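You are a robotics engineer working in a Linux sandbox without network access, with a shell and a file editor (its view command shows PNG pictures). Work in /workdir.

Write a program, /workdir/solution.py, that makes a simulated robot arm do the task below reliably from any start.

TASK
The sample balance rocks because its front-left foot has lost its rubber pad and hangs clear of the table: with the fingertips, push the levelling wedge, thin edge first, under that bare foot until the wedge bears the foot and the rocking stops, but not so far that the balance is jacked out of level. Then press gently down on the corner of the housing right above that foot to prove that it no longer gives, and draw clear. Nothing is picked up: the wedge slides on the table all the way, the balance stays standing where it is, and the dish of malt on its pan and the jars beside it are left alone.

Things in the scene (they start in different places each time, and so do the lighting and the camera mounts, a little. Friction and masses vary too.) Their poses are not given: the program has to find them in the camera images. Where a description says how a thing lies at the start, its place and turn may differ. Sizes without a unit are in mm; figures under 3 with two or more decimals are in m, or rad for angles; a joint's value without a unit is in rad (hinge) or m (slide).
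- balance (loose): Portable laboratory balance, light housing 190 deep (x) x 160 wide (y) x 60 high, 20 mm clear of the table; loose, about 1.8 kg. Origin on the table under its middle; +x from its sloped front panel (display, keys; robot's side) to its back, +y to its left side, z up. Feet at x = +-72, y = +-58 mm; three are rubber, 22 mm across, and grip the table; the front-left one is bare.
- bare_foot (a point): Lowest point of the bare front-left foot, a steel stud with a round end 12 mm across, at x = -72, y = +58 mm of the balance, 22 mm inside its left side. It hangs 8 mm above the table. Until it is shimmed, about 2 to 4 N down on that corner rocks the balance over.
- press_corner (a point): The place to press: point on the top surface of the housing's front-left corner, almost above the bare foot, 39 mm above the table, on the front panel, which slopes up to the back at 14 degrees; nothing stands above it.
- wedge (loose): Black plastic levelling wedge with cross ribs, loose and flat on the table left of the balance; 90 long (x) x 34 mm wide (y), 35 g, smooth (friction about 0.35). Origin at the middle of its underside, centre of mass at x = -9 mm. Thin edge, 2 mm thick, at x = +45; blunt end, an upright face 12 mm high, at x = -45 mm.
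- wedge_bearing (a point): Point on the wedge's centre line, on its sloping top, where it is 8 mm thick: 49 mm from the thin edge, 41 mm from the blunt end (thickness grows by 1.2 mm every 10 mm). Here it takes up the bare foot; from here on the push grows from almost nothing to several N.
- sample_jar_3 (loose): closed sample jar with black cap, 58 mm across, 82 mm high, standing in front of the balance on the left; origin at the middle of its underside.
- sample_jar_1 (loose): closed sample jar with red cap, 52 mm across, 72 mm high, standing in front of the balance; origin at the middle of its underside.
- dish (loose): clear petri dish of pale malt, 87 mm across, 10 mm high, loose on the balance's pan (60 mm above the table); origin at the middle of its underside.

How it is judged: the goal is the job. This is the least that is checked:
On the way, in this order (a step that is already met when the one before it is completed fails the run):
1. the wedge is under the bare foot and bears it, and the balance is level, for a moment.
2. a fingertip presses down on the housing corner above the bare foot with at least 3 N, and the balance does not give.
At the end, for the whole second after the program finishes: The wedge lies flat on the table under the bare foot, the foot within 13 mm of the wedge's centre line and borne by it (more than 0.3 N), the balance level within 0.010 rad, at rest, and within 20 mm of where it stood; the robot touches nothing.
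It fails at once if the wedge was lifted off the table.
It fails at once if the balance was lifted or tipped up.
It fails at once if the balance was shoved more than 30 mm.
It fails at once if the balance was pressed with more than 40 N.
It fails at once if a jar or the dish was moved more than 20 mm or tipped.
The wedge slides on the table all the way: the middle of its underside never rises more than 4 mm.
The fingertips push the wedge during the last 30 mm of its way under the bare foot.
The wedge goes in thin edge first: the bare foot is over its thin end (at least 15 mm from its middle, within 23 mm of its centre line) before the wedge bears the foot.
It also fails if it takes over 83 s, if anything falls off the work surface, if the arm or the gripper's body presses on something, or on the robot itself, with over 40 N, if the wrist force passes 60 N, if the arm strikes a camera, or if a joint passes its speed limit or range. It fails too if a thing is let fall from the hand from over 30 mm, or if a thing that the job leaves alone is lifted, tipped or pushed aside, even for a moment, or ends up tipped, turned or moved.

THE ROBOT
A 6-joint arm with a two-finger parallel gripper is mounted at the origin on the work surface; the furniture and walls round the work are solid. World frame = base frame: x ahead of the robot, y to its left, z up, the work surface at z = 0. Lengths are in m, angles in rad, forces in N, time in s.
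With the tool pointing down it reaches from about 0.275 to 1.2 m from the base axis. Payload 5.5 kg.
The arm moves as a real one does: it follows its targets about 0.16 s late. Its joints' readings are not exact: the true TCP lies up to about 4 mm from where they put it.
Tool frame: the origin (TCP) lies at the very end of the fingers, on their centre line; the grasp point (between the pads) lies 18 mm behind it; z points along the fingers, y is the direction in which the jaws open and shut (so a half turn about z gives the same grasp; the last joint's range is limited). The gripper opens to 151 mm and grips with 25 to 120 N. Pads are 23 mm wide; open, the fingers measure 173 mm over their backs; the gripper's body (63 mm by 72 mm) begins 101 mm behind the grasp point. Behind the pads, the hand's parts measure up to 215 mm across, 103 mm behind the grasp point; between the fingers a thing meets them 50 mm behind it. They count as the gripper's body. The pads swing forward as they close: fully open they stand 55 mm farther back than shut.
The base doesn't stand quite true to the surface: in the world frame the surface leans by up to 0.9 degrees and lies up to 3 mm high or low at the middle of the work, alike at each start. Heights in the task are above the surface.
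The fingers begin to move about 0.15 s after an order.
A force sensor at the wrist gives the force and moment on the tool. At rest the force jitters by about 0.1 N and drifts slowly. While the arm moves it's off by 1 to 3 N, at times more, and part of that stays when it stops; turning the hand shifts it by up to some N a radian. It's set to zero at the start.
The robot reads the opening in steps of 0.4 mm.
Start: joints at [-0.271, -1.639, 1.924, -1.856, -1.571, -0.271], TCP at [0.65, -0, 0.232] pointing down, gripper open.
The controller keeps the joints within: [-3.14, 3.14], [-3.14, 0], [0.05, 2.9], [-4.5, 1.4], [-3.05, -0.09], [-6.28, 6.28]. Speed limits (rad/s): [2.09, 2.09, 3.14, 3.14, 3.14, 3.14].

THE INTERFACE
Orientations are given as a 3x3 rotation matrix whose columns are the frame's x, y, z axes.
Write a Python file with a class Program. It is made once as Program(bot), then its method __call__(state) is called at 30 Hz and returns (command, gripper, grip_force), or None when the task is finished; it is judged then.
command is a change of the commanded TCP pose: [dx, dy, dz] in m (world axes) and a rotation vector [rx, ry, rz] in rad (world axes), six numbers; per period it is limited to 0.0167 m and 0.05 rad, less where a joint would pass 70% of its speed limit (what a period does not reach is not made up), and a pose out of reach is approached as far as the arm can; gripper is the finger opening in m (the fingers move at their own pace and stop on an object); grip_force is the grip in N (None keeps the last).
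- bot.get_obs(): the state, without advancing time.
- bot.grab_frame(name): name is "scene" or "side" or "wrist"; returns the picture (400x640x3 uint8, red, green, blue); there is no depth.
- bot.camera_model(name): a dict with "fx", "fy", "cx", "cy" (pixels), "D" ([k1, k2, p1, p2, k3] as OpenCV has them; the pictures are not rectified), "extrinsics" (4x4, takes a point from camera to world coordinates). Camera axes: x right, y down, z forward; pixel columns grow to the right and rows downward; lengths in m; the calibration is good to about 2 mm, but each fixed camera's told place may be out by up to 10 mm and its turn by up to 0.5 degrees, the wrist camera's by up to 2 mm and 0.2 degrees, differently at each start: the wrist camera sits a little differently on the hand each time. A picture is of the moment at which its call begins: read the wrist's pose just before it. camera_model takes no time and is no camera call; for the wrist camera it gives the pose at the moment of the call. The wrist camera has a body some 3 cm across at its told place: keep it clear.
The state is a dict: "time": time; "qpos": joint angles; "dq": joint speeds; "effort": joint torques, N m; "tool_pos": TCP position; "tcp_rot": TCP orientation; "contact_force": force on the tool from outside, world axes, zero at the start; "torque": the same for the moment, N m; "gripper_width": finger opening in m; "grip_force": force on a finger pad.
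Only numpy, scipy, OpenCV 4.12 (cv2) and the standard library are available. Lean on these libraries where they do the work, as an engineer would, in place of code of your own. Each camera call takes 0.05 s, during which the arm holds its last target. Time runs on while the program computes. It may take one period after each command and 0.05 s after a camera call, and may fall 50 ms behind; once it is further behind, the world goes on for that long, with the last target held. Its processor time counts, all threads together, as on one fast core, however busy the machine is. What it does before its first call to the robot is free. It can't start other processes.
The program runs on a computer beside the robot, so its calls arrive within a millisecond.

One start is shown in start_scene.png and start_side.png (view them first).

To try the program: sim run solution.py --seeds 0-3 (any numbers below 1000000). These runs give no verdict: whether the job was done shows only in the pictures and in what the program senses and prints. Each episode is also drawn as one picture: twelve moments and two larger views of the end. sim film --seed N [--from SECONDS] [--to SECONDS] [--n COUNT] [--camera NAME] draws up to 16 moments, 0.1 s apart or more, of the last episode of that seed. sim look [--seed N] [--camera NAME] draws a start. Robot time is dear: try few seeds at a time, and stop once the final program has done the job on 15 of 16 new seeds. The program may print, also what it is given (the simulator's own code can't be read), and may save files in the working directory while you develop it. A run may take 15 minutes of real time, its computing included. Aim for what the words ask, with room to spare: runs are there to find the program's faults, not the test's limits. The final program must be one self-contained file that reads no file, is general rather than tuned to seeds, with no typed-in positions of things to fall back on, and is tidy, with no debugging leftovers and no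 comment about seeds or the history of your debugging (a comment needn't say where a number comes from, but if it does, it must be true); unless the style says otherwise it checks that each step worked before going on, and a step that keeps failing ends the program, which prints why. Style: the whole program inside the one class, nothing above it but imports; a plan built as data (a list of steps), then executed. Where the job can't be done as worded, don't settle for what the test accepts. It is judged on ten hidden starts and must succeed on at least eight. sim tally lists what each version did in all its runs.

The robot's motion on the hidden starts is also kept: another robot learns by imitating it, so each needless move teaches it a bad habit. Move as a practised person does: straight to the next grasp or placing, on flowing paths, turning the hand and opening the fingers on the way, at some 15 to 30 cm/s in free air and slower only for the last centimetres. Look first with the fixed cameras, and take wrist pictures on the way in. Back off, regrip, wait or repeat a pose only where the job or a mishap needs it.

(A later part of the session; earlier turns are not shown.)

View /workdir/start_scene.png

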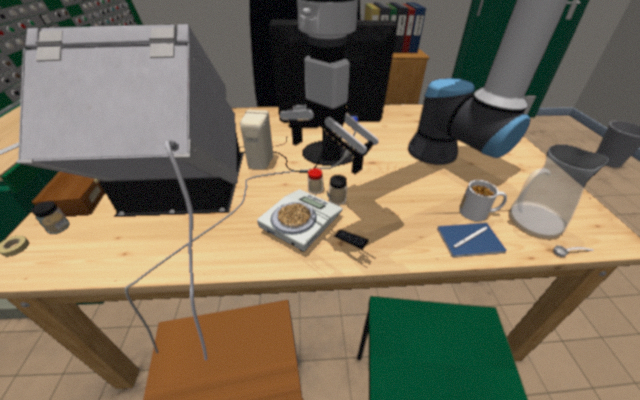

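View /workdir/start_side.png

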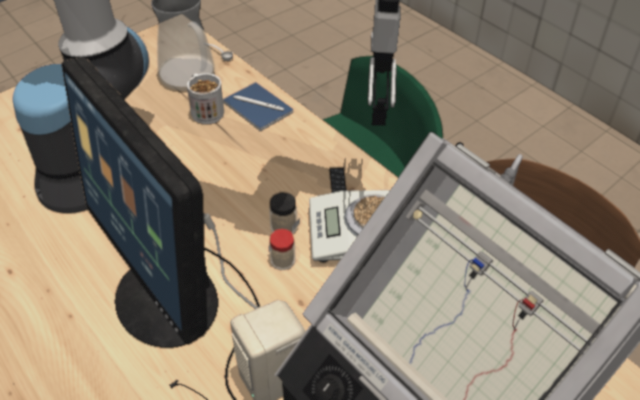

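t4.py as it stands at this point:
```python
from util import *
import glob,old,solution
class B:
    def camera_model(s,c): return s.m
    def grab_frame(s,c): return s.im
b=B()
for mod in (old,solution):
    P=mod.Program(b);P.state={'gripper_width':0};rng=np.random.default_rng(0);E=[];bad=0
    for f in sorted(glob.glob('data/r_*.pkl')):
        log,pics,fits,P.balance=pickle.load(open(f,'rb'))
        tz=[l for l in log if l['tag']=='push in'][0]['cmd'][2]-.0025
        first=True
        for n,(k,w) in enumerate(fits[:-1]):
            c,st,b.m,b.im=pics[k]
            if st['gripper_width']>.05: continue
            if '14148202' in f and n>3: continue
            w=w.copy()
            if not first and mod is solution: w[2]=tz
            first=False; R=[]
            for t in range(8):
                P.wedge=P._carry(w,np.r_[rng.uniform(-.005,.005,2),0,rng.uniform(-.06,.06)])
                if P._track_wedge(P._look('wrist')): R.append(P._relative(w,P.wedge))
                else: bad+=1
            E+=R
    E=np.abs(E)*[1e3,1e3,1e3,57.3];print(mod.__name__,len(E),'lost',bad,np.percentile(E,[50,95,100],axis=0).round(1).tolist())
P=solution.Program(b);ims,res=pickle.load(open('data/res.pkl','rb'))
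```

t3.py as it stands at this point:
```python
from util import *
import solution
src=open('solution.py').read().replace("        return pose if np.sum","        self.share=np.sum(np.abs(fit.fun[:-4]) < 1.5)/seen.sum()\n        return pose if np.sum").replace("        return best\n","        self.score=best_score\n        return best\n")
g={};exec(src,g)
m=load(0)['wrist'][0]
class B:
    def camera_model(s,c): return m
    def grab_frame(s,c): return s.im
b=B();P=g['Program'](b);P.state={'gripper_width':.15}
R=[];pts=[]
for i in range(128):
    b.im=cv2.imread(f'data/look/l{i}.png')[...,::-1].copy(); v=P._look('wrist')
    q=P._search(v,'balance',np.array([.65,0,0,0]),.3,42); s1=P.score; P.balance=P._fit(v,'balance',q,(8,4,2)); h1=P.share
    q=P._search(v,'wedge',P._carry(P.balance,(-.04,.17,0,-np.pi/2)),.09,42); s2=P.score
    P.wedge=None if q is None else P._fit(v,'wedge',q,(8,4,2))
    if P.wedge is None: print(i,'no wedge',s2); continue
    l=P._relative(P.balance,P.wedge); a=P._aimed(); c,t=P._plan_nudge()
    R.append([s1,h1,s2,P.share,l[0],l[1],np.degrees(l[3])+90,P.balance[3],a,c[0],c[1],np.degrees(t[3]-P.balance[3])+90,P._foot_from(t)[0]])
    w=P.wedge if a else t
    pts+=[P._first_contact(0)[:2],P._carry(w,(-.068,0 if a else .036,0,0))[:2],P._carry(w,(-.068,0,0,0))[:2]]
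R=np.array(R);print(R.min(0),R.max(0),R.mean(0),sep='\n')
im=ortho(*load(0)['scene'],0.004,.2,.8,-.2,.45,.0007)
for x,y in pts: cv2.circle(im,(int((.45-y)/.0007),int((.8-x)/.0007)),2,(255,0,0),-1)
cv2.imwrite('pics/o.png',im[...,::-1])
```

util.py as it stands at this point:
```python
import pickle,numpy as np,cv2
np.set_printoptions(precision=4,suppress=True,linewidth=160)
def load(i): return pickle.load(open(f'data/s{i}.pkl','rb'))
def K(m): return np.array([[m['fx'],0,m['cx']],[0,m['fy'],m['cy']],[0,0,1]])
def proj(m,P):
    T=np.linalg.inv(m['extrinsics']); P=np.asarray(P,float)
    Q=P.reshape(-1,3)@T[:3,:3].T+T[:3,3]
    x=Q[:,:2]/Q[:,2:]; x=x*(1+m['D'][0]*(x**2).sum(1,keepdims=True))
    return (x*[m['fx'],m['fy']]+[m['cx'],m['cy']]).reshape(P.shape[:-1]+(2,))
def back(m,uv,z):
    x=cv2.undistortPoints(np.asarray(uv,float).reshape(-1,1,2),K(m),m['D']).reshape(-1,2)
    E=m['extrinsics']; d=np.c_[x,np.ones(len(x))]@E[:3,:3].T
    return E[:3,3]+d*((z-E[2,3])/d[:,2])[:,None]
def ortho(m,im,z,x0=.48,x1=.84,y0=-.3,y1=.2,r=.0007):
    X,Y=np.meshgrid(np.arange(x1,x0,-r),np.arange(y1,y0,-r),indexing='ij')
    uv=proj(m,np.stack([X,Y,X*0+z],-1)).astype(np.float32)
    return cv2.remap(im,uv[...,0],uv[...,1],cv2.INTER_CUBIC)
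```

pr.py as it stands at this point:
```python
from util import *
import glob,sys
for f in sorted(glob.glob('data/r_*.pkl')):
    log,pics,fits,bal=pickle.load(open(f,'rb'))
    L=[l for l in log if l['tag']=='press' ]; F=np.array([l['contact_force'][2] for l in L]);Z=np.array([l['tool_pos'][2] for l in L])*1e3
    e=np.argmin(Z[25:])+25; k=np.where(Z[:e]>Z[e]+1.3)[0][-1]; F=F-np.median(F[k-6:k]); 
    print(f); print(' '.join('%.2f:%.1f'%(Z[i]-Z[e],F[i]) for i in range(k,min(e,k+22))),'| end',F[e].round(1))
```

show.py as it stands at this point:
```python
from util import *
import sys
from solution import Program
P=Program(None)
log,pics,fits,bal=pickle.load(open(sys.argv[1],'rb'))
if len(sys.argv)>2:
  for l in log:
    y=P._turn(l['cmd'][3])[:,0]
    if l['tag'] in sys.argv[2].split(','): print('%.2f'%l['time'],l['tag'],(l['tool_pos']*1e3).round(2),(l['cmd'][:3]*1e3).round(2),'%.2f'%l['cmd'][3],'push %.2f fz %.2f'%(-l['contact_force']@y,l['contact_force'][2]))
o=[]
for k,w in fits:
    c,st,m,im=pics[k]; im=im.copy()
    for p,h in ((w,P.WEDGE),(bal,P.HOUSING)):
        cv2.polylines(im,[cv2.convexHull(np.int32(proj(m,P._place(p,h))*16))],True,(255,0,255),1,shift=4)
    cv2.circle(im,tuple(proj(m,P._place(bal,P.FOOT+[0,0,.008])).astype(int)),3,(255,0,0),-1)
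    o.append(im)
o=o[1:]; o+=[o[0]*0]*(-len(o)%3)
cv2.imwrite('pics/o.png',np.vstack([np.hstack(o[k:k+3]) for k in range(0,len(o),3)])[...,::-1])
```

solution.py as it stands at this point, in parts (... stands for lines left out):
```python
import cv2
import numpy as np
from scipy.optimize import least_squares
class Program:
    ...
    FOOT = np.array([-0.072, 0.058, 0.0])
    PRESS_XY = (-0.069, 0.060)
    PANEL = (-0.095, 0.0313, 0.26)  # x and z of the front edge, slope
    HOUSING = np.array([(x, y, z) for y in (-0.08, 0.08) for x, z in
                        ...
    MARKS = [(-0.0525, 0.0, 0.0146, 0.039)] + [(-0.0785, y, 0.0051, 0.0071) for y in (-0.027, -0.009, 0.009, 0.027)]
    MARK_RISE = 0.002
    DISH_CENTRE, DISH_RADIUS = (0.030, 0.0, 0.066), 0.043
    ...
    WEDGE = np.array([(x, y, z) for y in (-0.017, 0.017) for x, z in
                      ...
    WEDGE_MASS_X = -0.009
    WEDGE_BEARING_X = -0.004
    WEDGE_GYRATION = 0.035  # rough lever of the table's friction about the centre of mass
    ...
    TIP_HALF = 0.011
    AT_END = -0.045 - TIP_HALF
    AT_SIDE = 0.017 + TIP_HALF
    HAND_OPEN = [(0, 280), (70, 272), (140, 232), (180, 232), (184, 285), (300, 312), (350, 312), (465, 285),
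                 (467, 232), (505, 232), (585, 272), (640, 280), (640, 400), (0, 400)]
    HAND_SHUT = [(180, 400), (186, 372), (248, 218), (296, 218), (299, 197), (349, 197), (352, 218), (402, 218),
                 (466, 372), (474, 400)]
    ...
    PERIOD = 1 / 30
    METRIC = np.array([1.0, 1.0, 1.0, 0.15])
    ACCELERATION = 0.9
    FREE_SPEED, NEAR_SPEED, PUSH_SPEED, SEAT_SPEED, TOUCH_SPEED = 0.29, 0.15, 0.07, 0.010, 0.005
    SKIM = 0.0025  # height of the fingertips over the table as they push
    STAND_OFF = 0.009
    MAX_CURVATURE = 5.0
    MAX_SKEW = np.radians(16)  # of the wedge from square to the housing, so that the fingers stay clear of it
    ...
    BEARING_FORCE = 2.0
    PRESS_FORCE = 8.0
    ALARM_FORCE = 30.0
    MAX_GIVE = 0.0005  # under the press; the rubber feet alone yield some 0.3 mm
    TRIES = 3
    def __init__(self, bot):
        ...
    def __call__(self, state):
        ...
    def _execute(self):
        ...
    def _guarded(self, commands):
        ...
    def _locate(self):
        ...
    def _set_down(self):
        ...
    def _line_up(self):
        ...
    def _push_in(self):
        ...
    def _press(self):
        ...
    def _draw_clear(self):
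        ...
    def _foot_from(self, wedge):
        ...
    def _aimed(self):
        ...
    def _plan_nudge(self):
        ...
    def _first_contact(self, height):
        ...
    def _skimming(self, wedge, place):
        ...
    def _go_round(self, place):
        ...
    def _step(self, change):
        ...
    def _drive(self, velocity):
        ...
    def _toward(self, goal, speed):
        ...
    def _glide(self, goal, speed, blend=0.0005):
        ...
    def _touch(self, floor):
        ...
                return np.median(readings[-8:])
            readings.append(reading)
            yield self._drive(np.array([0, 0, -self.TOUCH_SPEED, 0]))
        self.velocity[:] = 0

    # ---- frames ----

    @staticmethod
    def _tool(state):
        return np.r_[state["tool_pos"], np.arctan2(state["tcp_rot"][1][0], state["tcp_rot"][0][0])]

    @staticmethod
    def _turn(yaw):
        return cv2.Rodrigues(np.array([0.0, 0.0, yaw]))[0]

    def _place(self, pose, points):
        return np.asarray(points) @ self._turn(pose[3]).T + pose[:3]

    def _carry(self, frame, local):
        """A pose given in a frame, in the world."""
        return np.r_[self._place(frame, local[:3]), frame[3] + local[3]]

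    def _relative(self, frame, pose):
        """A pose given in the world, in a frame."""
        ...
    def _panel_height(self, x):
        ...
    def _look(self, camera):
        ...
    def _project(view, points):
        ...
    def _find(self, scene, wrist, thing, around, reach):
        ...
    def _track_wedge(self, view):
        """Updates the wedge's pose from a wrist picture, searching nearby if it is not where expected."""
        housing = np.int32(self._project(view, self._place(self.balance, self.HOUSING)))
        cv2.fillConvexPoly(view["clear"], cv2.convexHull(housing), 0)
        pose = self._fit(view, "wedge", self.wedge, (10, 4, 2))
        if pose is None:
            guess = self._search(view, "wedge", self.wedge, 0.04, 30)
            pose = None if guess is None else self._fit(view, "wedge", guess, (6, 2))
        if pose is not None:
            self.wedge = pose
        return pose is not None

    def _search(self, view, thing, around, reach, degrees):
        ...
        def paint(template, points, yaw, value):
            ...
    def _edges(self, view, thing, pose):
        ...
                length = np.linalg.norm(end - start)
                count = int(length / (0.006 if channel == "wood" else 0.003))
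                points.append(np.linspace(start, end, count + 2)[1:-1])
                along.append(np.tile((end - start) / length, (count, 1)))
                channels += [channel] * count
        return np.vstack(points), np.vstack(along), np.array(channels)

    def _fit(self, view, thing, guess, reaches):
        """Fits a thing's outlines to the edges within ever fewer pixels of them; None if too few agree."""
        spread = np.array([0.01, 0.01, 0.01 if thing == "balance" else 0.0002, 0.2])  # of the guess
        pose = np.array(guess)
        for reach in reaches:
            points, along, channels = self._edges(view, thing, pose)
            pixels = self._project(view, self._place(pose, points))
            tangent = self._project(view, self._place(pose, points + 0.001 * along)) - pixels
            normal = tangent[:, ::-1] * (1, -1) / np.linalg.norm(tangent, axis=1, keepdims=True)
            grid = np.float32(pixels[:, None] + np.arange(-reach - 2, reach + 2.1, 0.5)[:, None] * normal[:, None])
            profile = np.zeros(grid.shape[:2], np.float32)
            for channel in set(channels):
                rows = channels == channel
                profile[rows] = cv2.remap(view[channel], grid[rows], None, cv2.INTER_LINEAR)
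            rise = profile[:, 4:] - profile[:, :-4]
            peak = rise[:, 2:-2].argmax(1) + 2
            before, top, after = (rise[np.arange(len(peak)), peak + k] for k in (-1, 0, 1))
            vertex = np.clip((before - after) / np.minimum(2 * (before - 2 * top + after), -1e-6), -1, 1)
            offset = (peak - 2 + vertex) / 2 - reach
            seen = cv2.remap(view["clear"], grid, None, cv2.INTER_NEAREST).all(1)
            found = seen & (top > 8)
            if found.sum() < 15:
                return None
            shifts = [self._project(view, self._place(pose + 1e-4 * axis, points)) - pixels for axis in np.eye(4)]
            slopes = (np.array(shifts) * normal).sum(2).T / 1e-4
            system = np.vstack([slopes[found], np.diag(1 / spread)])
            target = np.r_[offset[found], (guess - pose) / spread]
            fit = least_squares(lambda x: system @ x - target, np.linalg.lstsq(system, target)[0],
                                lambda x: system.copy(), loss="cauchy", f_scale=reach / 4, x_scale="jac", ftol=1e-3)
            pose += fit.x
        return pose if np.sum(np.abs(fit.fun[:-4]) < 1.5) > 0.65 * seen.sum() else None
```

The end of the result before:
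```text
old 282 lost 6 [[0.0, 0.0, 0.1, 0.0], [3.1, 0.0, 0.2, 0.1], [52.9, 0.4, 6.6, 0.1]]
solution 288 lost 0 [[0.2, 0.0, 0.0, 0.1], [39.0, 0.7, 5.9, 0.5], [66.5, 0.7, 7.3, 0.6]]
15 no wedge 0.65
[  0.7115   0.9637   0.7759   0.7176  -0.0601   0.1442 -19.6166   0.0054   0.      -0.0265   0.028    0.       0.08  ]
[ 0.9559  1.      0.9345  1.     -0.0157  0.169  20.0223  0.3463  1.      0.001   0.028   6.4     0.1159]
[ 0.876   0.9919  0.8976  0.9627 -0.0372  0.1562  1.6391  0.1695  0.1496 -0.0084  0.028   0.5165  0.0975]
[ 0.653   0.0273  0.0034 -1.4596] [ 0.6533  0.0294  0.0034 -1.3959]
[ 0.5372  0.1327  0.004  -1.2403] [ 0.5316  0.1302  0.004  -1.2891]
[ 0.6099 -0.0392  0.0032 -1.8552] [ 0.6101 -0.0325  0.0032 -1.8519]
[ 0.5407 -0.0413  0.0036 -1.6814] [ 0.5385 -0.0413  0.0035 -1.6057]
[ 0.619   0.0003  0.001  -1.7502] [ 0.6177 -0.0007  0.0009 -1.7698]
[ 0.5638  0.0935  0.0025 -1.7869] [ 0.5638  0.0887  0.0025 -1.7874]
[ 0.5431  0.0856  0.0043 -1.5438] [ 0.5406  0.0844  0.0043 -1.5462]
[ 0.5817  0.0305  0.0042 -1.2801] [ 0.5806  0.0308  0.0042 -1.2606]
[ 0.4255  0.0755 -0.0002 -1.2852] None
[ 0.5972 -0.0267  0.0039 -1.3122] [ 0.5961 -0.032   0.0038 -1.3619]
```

```bash
cd /workdir; python3 - <<'E'
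s=open('/workdir/solution.py').read()
def rep(a,b):
    global s
    assert s.count(a)==1,a
    s=s.replace(a,b)
rep('np.array([0.01, 0.01, 0.01 if','np.array([0.002, 0.002, 0.01 if')
rep('loss="cauchy"','loss=self._loss')
rep('''    def _fit(self''','''    @staticmethod
    def _loss(squares):
        """Cauchy loss for the edge points; plain squares for the last four terms, which hold to the guess."""
        loss = np.array([np.log1p(squares), 1 / (1 + squares), -1 / (1 + squares) ** 2])
        loss[:, -4:] = squares[-4:], np.ones(4), np.zeros(4)
        return loss

    def _fit(self''')
open('/workdir/solution.py','w').write(s)
E
python3 t4.py; python3 t3.py; awk 'length>120' solution.py
cat solution.py devtail.txt > dev.py
cat dev.py - > inj.py <<'E'
Dev=Program
class Program(Dev):
    n=0
    def _push_in(s):
        s.n+=1
        if s.n==1: s.wedge=s._carry(s.wedge,(0,.019,0,0))
        return (yield from super()._push_in())
E
sim run dev.py --seeds 1013; sim run inj.py --seeds 2
```

```text
old 282 lost 6 [[0.0, 0.0, 0.1, 0.0], [3.1, 0.0, 0.2, 0.1], [52.9, 0.4, 6.6, 0.1]]
solution 280 lost 8 [[0.3, 0.2, 0.0, 0.1], [4.4, 0.7, 0.1, 0.6], [20.9, 0.8, 0.1, 1.2]]
15 no wedge 0.65
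[  0.7115   0.9673   0.7755   0.7059  -0.0601   0.1442 -19.5971   0.0054   0.      -0.0265   0.028    0.       0.0801]
[ 0.9559  1.      0.9345  1.     -0.0157  0.1689 20.1537  0.3464  1.      0.001   0.028   6.4     0.1159]
[ 0.876   0.9916  0.8976  0.9657 -0.0371  0.1562  1.6983  0.1694  0.1496 -0.0083  0.028   0.5228  0.0975]
seed 1013: ran (15.06 s, 0.14 s of it while the program computed)
  peaks (forces smoothed over 0.04 s; joint_speed as a share of its limit): {'wrist_N': 12.04, 'joint_speed': 0.47}
  printed:
     0.13 locate   foot [ 89.  -48.3] skew 3.1 wz 3.9 bz 3.9 tz 232.0
          track True [-1.5  2.3 -0. ] -0.6
     3.16 set down foot [ 90.9 -49.6] skew 2.6 wz 5.3 bz 3.9 tz 5.3
          track True [-0.9  2.7 -0. ] 0.4
     4.22 line up  foot [92.9 -3.4] skew 0.4 wz 5.3 bz 3.9 tz 7.8
          track True [ 0.8 -1.4 -0.1] 0.0
          track True [-0.6 -0.  -0. ] -0.1
    foot 1.7 mm past the bearing point, 0.0 mm off the centre line
     7.91 push in  foot [-5.7 -0. ] skew -1.0 wz 5.2 bz 3.9 tz 7.8
    the corner gave 0.22 mm under 7.8 N
    10.34 press    foot [-5.7 -0. ] skew -1.0 wz 5.2 bz 3.9 tz 43.7
    11.04 draw clear foot [-5.7 -0. ] skew -1.0 wz 5.2 bz 3.9 tz 120.9
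    done: the wedge bears the foot and the corner is firm
    end time 11.04
          track True [ 0.6 -1.  -0. ] 0.7
    INSPECT balance moved [ 1.2  1.   1.2 -0.5] foot [-7.2  2.3]
    data/r_14316170.pkl
seed 1013 drawn, picture: /workdir/pics/film_36_1013.png
1 run
seed 2: ran (18.66 s, 0.16 s of it while the program computed)
  peaks (forces smoothed over 0.04 s; joint_speed as a share of its limit): {'wrist_N': 10.82, 'joint_speed': 0.46}
  printed:
     0.13 locate   foot [111.2  -7.7] skew -16.6 wz 3.1 bz 3.2 tz 232.0
          track True [-4.   0.3 -0. ] -1.4
     3.27 set down foot [115.3  -5.1] skew -18.0 wz 5.4 bz 3.2 tz 5.4
          track True [-1.1  1.6 -0. ] 0.4
     4.64 line up  foot [115.6  -2.4] skew 0.4 wz 5.4 bz 3.2 tz 7.9
          track True [ -1.7 -25.   -0.1] -4.5
          track True [ 3.1 -1.3 -0.1] -3.8
     6.11 push in  foot [80.3 29.6] skew -14.5 wz 5.3 bz 3.2 tz 7.9
    push in: the wedge has slipped off the fingertips
          track True [ 3.7 -2.4 -0. ] -0.7
     7.92 line up  foot [78.4  3.4] skew -7.9 wz 5.2 bz 3.2 tz 8.0
          track True [ 5.1  2.4 -0.1] -0.9
          track True [ 1.  -0.3 -0. ] 1.7
    foot -0.3 mm past the bearing point, 0.3 mm off the centre line
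    11.24 push in  foot [-3.7  0.3] skew -6.6 wz 5.2 bz 3.2 tz 7.9
    the corner gave 0.25 mm under 7.6 N
    13.84 press    foot [-3.7  0.3] skew -6.6 wz 5.2 bz 3.2 tz 43.1
    14.54 draw clear foot [-3.7  0.3] skew -6.6 wz 5.2 bz 3.2 tz 120.2
    done: the wedge bears the foot and the corner is firm
    end time 14.54
          track True [ 1.9 -0.6 -0. ] -0.4
    INSPECT balance moved [0.9 1.8 1.2 1.4] foot [-7.5  1.5]
    data/r_14344099.pkl
seed 2 drawn, picture: /workdir/pics/film_37_2.png
1 run
```

```bash
cd /workdir; cat > t5.py <<'E'
from util import *
import glob,sys
class B:
    def camera_model(s,c): return s.m
    def grab_frame(s,c): return s.im
b=B();src=open('solution.py').read().replace("        return pose if np.sum","        self.share=np.sum(np.abs(fit.fun[:-4]) < 1.5)/seen.sum();self.n=seen.sum()\n        return pose if np.sum")
for name,t in (('cur',src),('s4',src.replace('[0.002, 0.002, 0.01 if','[0.004, 0.004, 0.01 if')),('r',src.replace('(10, 4, 2)','(10, 5, 3, 2)'))):
    g={};exec(t,g);P=g['Program'](b);P.state={'gripper_width':0};rng=np.random.default_rng(0);print(name);S=[]
    for f in sorted(glob.glob('data/r_*.pkl')):
        log,pics,fits,P.balance=pickle.load(open(f,'rb'))
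        tz=[l for l in log if l['tag']=='push in'][0]['cmd'][2]-.0025; first=True
        for n,(k,w) in enumerate(fits[:-1]):
            c,st,b.m,b.im=pics[k]
            if st['gripper_width']>.05 or ('14148202' in f and n>3): continue
            w=w.copy()
            if not first: w[2]=tz
            first=False; R=[]
            for _ in range(8):
                P.wedge=P._carry(w,np.r_[rng.uniform(-.005,.005,2),0,rng.uniform(-.06,.06)])
                ok=P._track_wedge(P._look('wrist')); R.append((ok,round(P._relative(w,P.wedge)[0]*1e3),round(float(P.share),2),int(P.n))); S.append(P.share)
            if not all(r[0] and abs(r[1])<7 for r in R): print(f,n,P._foot_from(w).round(3),R)
    print(np.percentile(S,[1,5,20,50]))
E
python3 t5.py
```

```text
cur
data/r_13811852.pkl 1 [ 0.083 -0.005] [(False, -5, 0.62, 68), (False, 5, 0.6, 68), (False, 1, 0.65, 68), (False, 2, 0.65, 68), (False, -1, 0.65, 68), (False, -3, 0.65, 68), (True, -1, 0.66, 68), (False, 3, 0.65, 68)]
data/r_13811852.pkl 2 [0.045 0.   ] [(True, 3, 0.69, 42), (False, 3, 0.55, 44), (True, -4, 0.77, 43), (True, -8, 0.91, 46), (True, -21, 1.0, 44), (True, 1, 0.7, 43), (True, -3, 0.78, 45), (True, -13, 0.89, 46)]
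[0.6471 0.75   0.9474 1.    ]
s4
data/r_13507529.pkl 5 [0.04  0.001] [(True, -6, 0.97, 37), (True, 1, 0.97, 35), (True, 1, 0.97, 35), (True, -2, 1.0, 36), (True, -7, 0.97, 38), (True, -7, 0.97, 38), (True, 1, 0.97, 35), (True, -6, 0.95, 38)]
data/r_13625635.pkl 3 [0.05  0.001] [(True, 3, 0.9, 42), (True, 2, 0.95, 42), (True, -5, 0.95, 44), (True, -1, 0.95, 42), (True, -2, 0.93, 44), (True, -7, 0.98, 42), (True, -7, 0.98, 42), (True, -3, 0.98, 42)]
data/r_13811852.pkl 1 [ 0.083 -0.005] [(False, -5, 0.62, 68), (False, 5, 0.6, 68), (False, 1, 0.65, 68), (False, 2, 0.65, 68), (False, -1, 0.65, 68), (False, -3, 0.65, 68), (True, -1, 0.66, 68), (True, -1, 0.66, 68)]
data/r_13811852.pkl 2 [0.045 0.   ] [(True, -12, 0.89, 47), (True, 1, 0.67, 43), (True, -5, 0.76, 45), (True, -2, 0.72, 43), (True, -25, 0.96, 50), (True, -1, 0.77, 44), (True, -4, 0.67, 45), (True, 2, 0.75, 44)]
data/r_13836255.pkl 4 [0.05  0.001] [(True, -4, 1.0, 45), (True, -3, 0.95, 44), (True, 1, 0.98, 43), (True, -7, 1.0, 45), (True, 2, 1.0, 43), (True, -3, 0.98, 44), (True, -4, 1.0, 45), (True, -3, 1.0, 45)]
data/r_13913052.pkl 3 [0.047 0.001] [(True, -7, 0.96, 45), (True, -6, 0.96, 45), (True, -5, 0.98, 44), (True, 2, 0.98, 42), (True, -3, 0.95, 44), (True, 2, 0.98, 42), (True, 3, 0.91, 43), (True, 9, 0.88, 49)]
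data/r_14148202.pkl 3 [0.049 0.001] [(True, -2, 1.0, 43), (True, -3, 1.0, 44), (True, 2, 1.0, 42), (True, 1, 1.0, 42), (True, 0, 1.0, 41), (True, -7, 1.0, 44), (True, -1, 1.0, 42), (True, -1, 1.0, 42)]
data/r_14316170.pkl 3 [0.049 0.001] [(True, -6, 1.0, 44), (True, 0, 1.0, 42), (True, -6, 1.0, 44), (True, -4, 1.0, 44), (True, -1, 1.0, 42), (True, -6, 1.0, 44), (True, -2, 1.0, 44), (True, -7, 1.0, 44)]
[0.6471 0.7636 0.9556 1.    ]
r
data/r_13811852.pkl 1 [ 0.083 -0.005] [(False, -5, 0.62, 68), (False, 5, 0.6, 68), (False, 1, 0.65, 68), (False, 2, 0.65, 68), (False, -1, 0.65, 68), (False, -3, 0.65, 68), (True, -1, 0.66, 68), (False, 3, 0.65, 68)]
data/r_13811852.pkl 2 [0.045 0.   ] [(True, 2, 0.71, 42), (False, 3, 0.55, 44), (True, -12, 0.89, 45), (True, -8, 0.91, 46), (True, -21, 1.0, 44), (True, -10, 0.87, 45), (True, -3, 0.77, 44), (True, 4, 0.67, 42)]
[0.6471 0.7854 0.9524 1.    ]
```

```bash
cd /workdir; python3 - <<'E'
s=open('t5.py').read()
a=s.index("for name,t in");b=s.index("\n",a)
s=s[:a]+"for name,t in [(z,src.replace('else 0.0002','else '+z)) for z in ('0.0007','0.0015')]:"+s[b:]
open('t5.py','w').write(s)
from util import *
from solution import Program
log,pics,fits,bal=pickle.load(open('data/r_13811852.pkl','rb'))
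class B:
    def camera_model(s,c): return s.m
    def grab_frame(s,c): return s.im
b=B();P=Program(b);P.state={'gripper_width':0};o=[]
for k,w in fits[1:3]:
    c,st,b.m,b.im=pics[k]; v=P._look('wrist'); w=w.copy(); w[2]=.0055
    a=b.im.copy(); cv2.polylines(a,[cv2.convexHull(np.int32(proj(b.m,P._place(w,P.WEDGE))*16))],True,(255,0,255),1,shift=4)
    o+=[x[30:220,260:390] for x in (b.im,np.dstack([np.clip(v['ground']-200,0,255).astype(np.uint8)]*3),a)]
cv2.imwrite('pics/o.png',cv2.resize(np.hstack(o),None,fx=2.4,fy=2.4,interpolation=cv2.INTER_NEAREST)[...,::-1])
E
python3 t5.py
```

View /workdir/pics/o.png

```text
0.0007
data/r_13811852.pkl 2 [0.045 0.   ] [(True, -11, 0.96, 46), (False, 3, 0.59, 44), (True, -4, 0.86, 43), (True, -8, 0.91, 45), (True, -21, 1.0, 45), (True, -10, 0.96, 45), (True, -3, 0.87, 45), (True, -13, 0.98, 45)]
[0.6765 0.8912 0.9762 1.    ]
0.0015
[0.876  0.9545 1.     1.    ]
```

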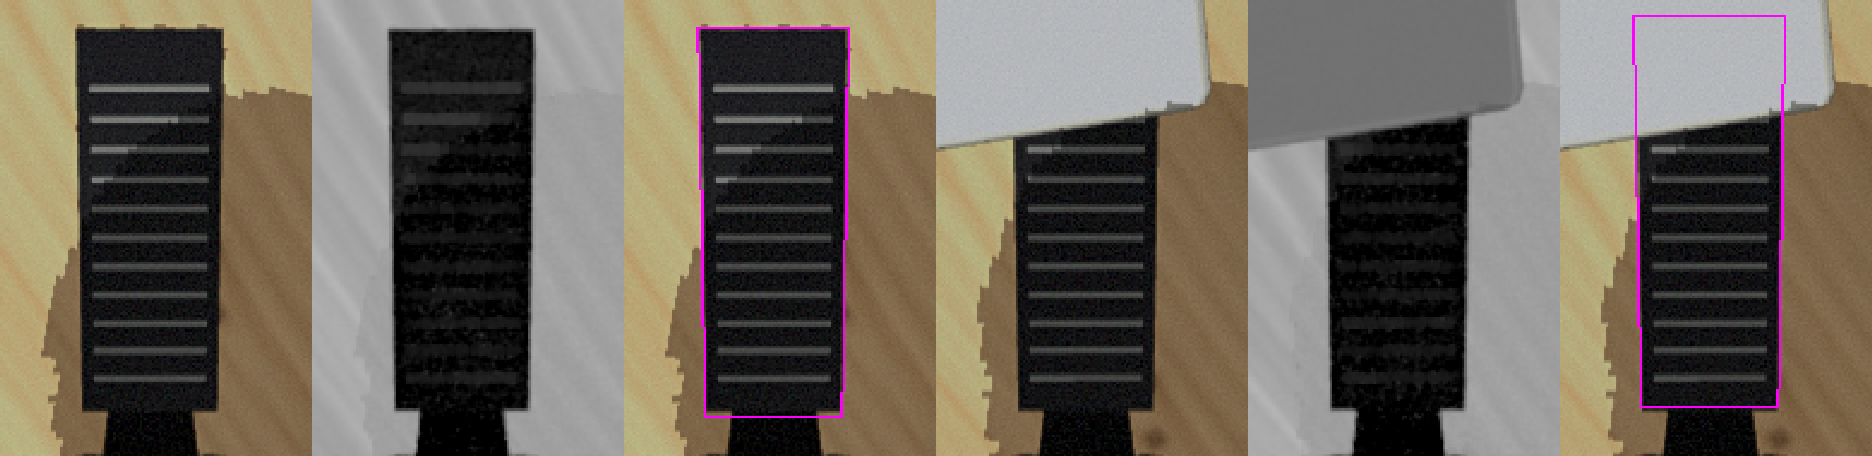

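```bash
cd /workdir; python3 - <<'E'
s=open('/workdir/solution.py').read()
def rep(a,b):
    global s
    assert s.count(a)==1,a
    s=s.replace(a,b)
rep('else 0.0002','else 0.002')
rep('''            pose += fit.x
''','''            pose += fit.x
        if thing == "wedge":  # too small to tell its own height: it is put back on the table along the line of sight
            pose[:3] += (pose[:3] - view["eye"]) * (guess[2] - pose[2]) / (pose[2] - view["eye"][2])
''')
open('/workdir/solution.py','w').write(s)
E
python3 t4.py | tail -1; python3 t3.py; awk 'length>120' solution.py; sim run solution.py --seeds 2000-2005 | grep -v drawn
```

```text
solution 376 lost 0 [[0.5, 0.0, 0.0, 0.1], [4.4, 0.5, 0.0, 0.6], [5.0, 0.6, 0.0, 0.9]]
15 no wedge 0.65
[  0.7115   0.9673   0.7755   0.8182  -0.0599   0.1443 -20.2301   0.0054   0.      -0.0265   0.028    0.       0.0799]
[ 0.9559  1.      0.9345  1.     -0.0157  0.169  20.2082  0.3464  1.      0.001   0.028   6.4     0.1159]
[ 0.876   0.9916  0.8976  0.9882 -0.037   0.1562  1.6538  0.1694  0.1496 -0.0084  0.028   0.5165  0.0975]
seed 2000: ran (12.26 s, 0.16 s of it while the program computed)
  peaks (forces smoothed over 0.04 s; joint_speed as a share of its limit): {'wrist_N': 9.15, 'joint_speed': 0.43}
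  printed:
    foot 2.1 mm past the bearing point, 0.0 mm off the centre line
    the corner gave 0.19 mm under 8.3 N
    done: the wedge bears the foot and the corner is firm
seed 2001: ran (12.46 s, 0.16 s of it while the program computed)
  peaks (forces smoothed over 0.04 s; joint_speed as a share of its limit): {'wrist_N': 8.81, 'joint_speed': 0.4}
  printed:
    foot 3.6 mm past the bearing point, 0.1 mm off the centre line
    the corner gave 0.17 mm under 8.1 N
    done: the wedge bears the foot and the corner is firm
seed 2002: ran (12.58 s, 0.15 s of it while the program computed)
  peaks (forces smoothed over 0.04 s; joint_speed as a share of its limit): {'wrist_N': 8.54, 'joint_speed': 0.51}
  printed:
    foot 2.6 mm past the bearing point, 0.0 mm off the centre line
    the corner gave 0.25 mm under 7.9 N
    done: the wedge bears the foot and the corner is firm
seed 2003: ran (12.22 s, 0.15 s of it while the program computed)
  peaks (forces smoothed over 0.04 s; joint_speed as a share of its limit): {'wrist_N': 10.96, 'joint_speed': 0.47}
  printed:
    foot 3.1 mm past the bearing point, 0.0 mm off the centre line
    the corner gave 0.27 mm under 7.9 N
    done: the wedge bears the foot and the corner is firm
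seed 2004: ran (11.63 s, 0.13 s of it while the program computed)
  peaks (forces smoothed over 0.04 s; joint_speed as a share of its limit): {'wrist_N': 9.07, 'joint_speed': 0.44}
  printed:
    foot 3.0 mm past the bearing point, 0.0 mm off the centre line
    the corner gave 0.16 mm under 8.1 N
    done: the wedge bears the foot and the corner is firm
seed 2005: ran (11.69 s, 0.12 s of it while the program computed)
  peaks (forces smoothed over 0.04 s; joint_speed as a share of its limit): {'wrist_N': 9.41, 'joint_speed': 0.37}
  printed:
    foot 0.1 mm past the bearing point, 0.0 mm off the centre line
    the corner gave 0.18 mm under 8.3 N
    done: the wedge bears the foot and the corner is firm
6 run
```

```bash
cd /workdir; sim run solution.py --seeds 2006-2010 | grep -v drawn; sim run solution.py --seeds 2011-2015 | grep -v drawn; sim tally | tail -4; python3 - <<'E'
import cv2,glob,numpy as np
o=[]
for s in range(2000,2016):
    im=cv2.imread(glob.glob(f'pics/film_*_{s}.png')[0])[675:975,20:480].copy(); cv2.putText(im,str(s),(5,290),0,.8,(255,0,255),2); o.append(im)
cv2.imwrite('pics/o.png',np.vstack([np.hstack(o[k:k+4]) for k in range(0,16,4)]))
E
grep -n "^[^ ]" solution.py; grep -niE "seed|debug|open\(" solution.py
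```

View /workdir/pics/o.png

```text
seed 2006: ran (12.37 s, 0.14 s of it while the program computed)
  peaks (forces smoothed over 0.04 s; joint_speed as a share of its limit): {'wrist_N': 10.64, 'joint_speed': 0.47}
  printed:
    foot 2.9 mm past the bearing point, 0.0 mm off the centre line
    the corner gave 0.17 mm under 8.1 N
    done: the wedge bears the foot and the corner is firm
seed 2007: ran (10.82 s, 0.13 s of it while the program computed)
  peaks (forces smoothed over 0.04 s; joint_speed as a share of its limit): {'wrist_N': 9.34, 'joint_speed': 0.47}
  printed:
    foot -0.5 mm past the bearing point, 0.1 mm off the centre line
    the corner gave 0.36 mm under 7.2 N
    done: the wedge bears the foot and the corner is firm
seed 2008: ran (12.63 s, 0.13 s of it while the program computed)
  peaks (forces smoothed over 0.04 s; joint_speed as a share of its limit): {'wrist_N': 8.27, 'joint_speed': 0.45}
  printed:
    foot 2.1 mm past the bearing point, 0.0 mm off the centre line
    the corner gave 0.24 mm under 7.7 N
    done: the wedge bears the foot and the corner is firm
seed 2009: ran (12.3 s, 0.13 s of it while the program computed)
  peaks (forces smoothed over 0.04 s; joint_speed as a share of its limit): {'wrist_N': 8.96, 'joint_speed': 0.47}
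  printed:
    foot 0.8 mm past the bearing point, 0.0 mm off the centre line
    the corner gave 0.18 mm under 8.1 N
    done: the wedge bears the foot and the corner is firm
seed 2010: ran (12.26 s, 0.16 s of it while the program computed)
  peaks (forces smoothed over 0.04 s; joint_speed as a share of its limit): {'wrist_N': 8.48, 'joint_speed': 0.44}
  printed:
    foot 1.5 mm past the bearing point, 0.1 mm off the centre line
    the corner gave 0.17 mm under 7.7 N
    done: the wedge bears the foot and the corner is firm
5 run
seed 2011: ran (12.02 s, 0.16 s of it while the program computed)
  peaks (forces smoothed over 0.04 s; joint_speed as a share of its limit): {'wrist_N': 9.4, 'joint_speed': 0.44}
  printed:
    foot 0.3 mm past the bearing point, 0.1 mm off the centre line
    the corner gave 0.22 mm under 7.9 N
    done: the wedge bears the foot and the corner is firm
seed 2012: ran (12.86 s, 0.16 s of it while the program computed)
  peaks (forces smoothed over 0.04 s; joint_speed as a share of its limit): {'wrist_N': 8.75, 'joint_speed': 0.47}
  printed:
    foot 1.5 mm past the bearing point, 0.0 mm off the centre line
    the corner gave 0.23 mm under 7.9 N
    done: the wedge bears the foot and the corner is firm
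seed 2013: ran (12.19 s, 0.16 s of it while the program computed)
  peaks (forces smoothed over 0.04 s; joint_speed as a share of its limit): {'wrist_N': 9.9, 'joint_speed': 0.33}
  printed:
    foot 0.3 mm past the bearing point, 0.1 mm off the centre line
    the corner gave 0.16 mm under 8.5 N
    done: the wedge bears the foot and the corner is firm
seed 2014: ran (11.92 s, 0.15 s of it while the program computed)
  peaks (forces smoothed over 0.04 s; joint_speed as a share of its limit): {'wrist_N': 8.4, 'joint_speed': 0.42}
  printed:
    foot 0.2 mm past the bearing point, 0.0 mm off the centre line
    the corner gave 0.20 mm under 8.0 N
    done: the wedge bears the foot and the corner is firm
seed 2015: ran (12.25 s, 0.18 s of it while the program computed)
  peaks (forces smoothed over 0.04 s; joint_speed as a share of its limit): {'wrist_N': 9.07, 'joint_speed': 0.35}
  printed:
    foot 3.6 mm past the bearing point, 0.0 mm off the centre line
    the corner gave 0.24 mm under 7.9 N
    done: the wedge bears the foot and the corner is firm
5 run
version 10, dev.py: 1 runs, on seeds 1013; peak wrist force 9 N, highest fall 0 mm, largest shift of a thing to be left alone 0 mm
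version 11, dev.py: 1 runs, on seeds 1013; peak wrist force 12 N, highest fall 0 mm, largest shift of a thing to be left alone 0 mm
version 12, inj.py: 1 runs, on seeds 2; peak wrist force 11 N, highest fall 0 mm, largest shift of a thing to be left alone 0 mm
version 13, solution.py as it stands: 16 runs, on seeds 2000-2015; peak wrist force 11 N, highest fall 0 mm, largest shift of a thing to be left alone 0 mm
1:import cv2
2:import numpy as np
3:from scipy.optimize import least_squares
6:class Program:
```

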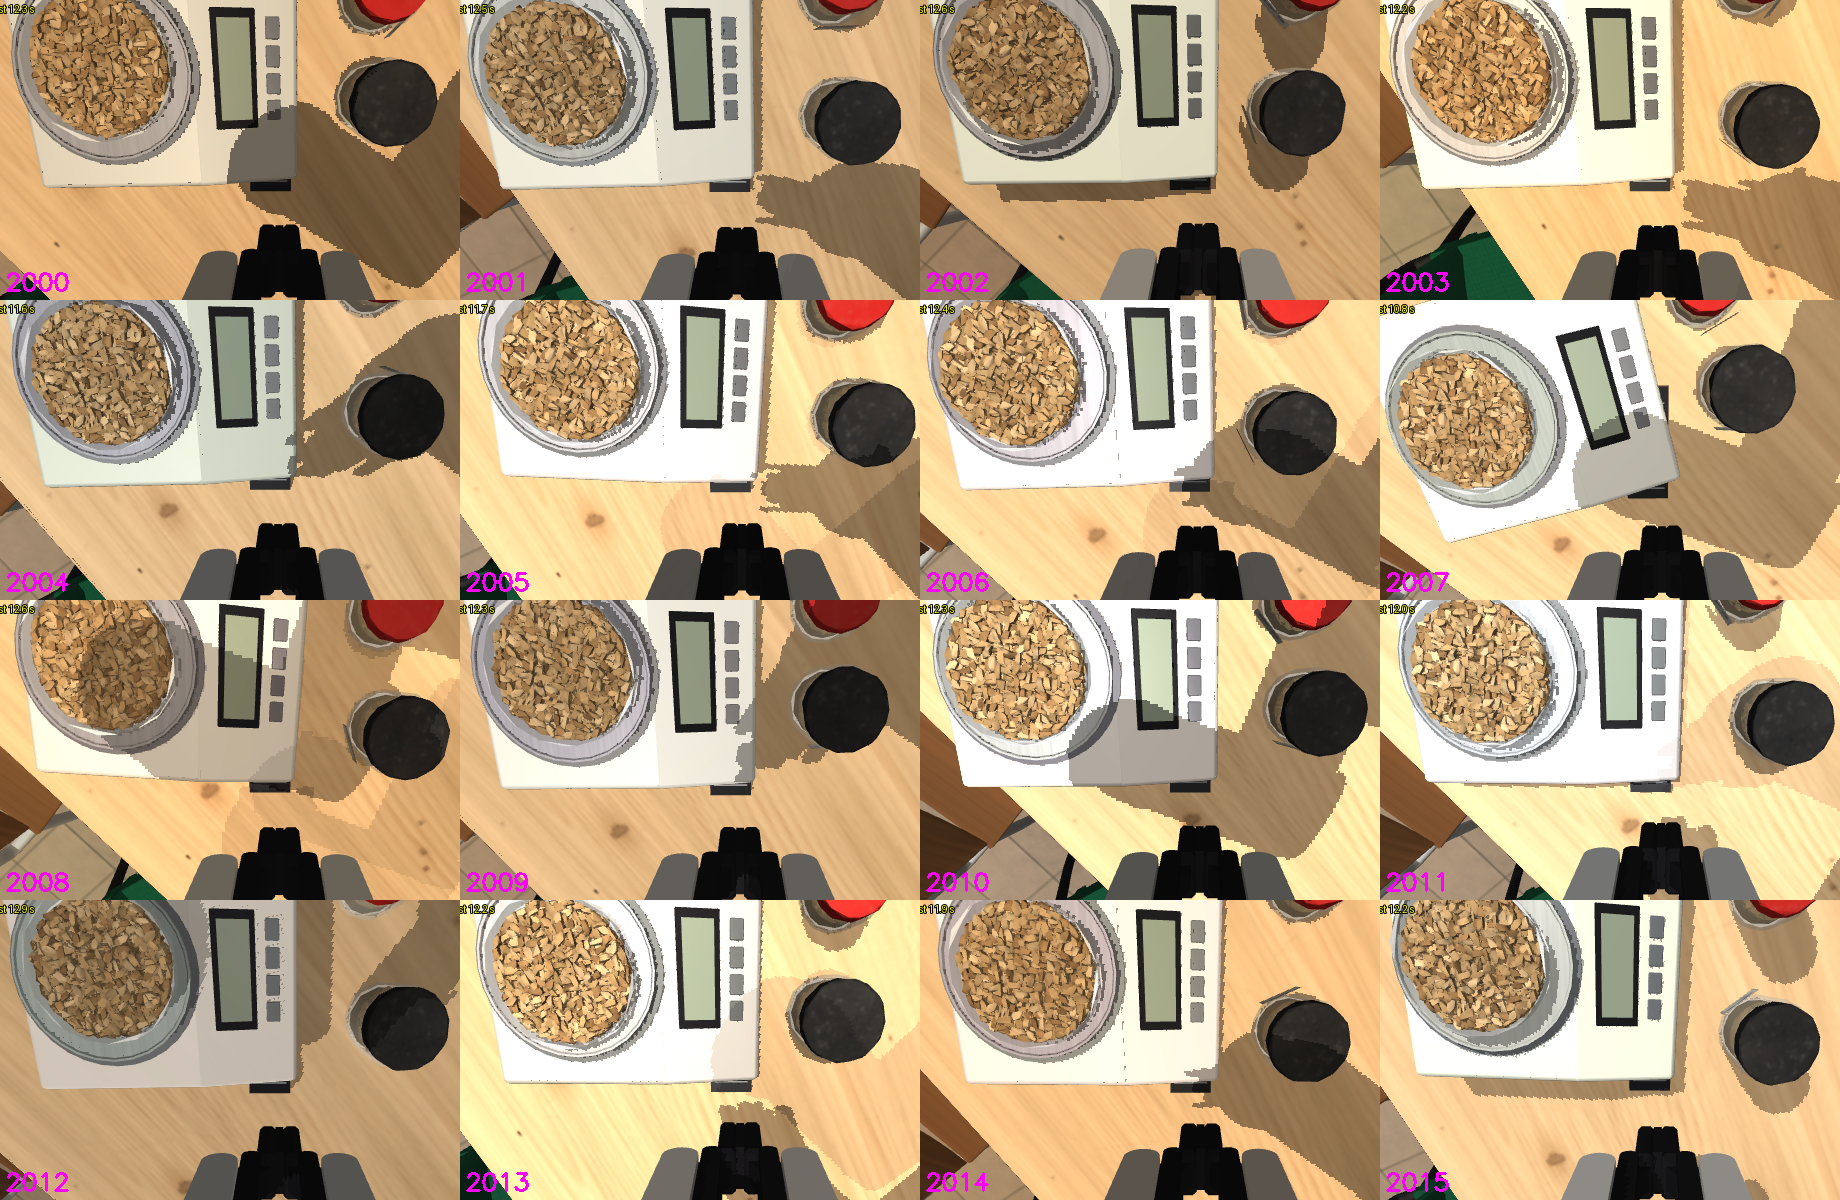

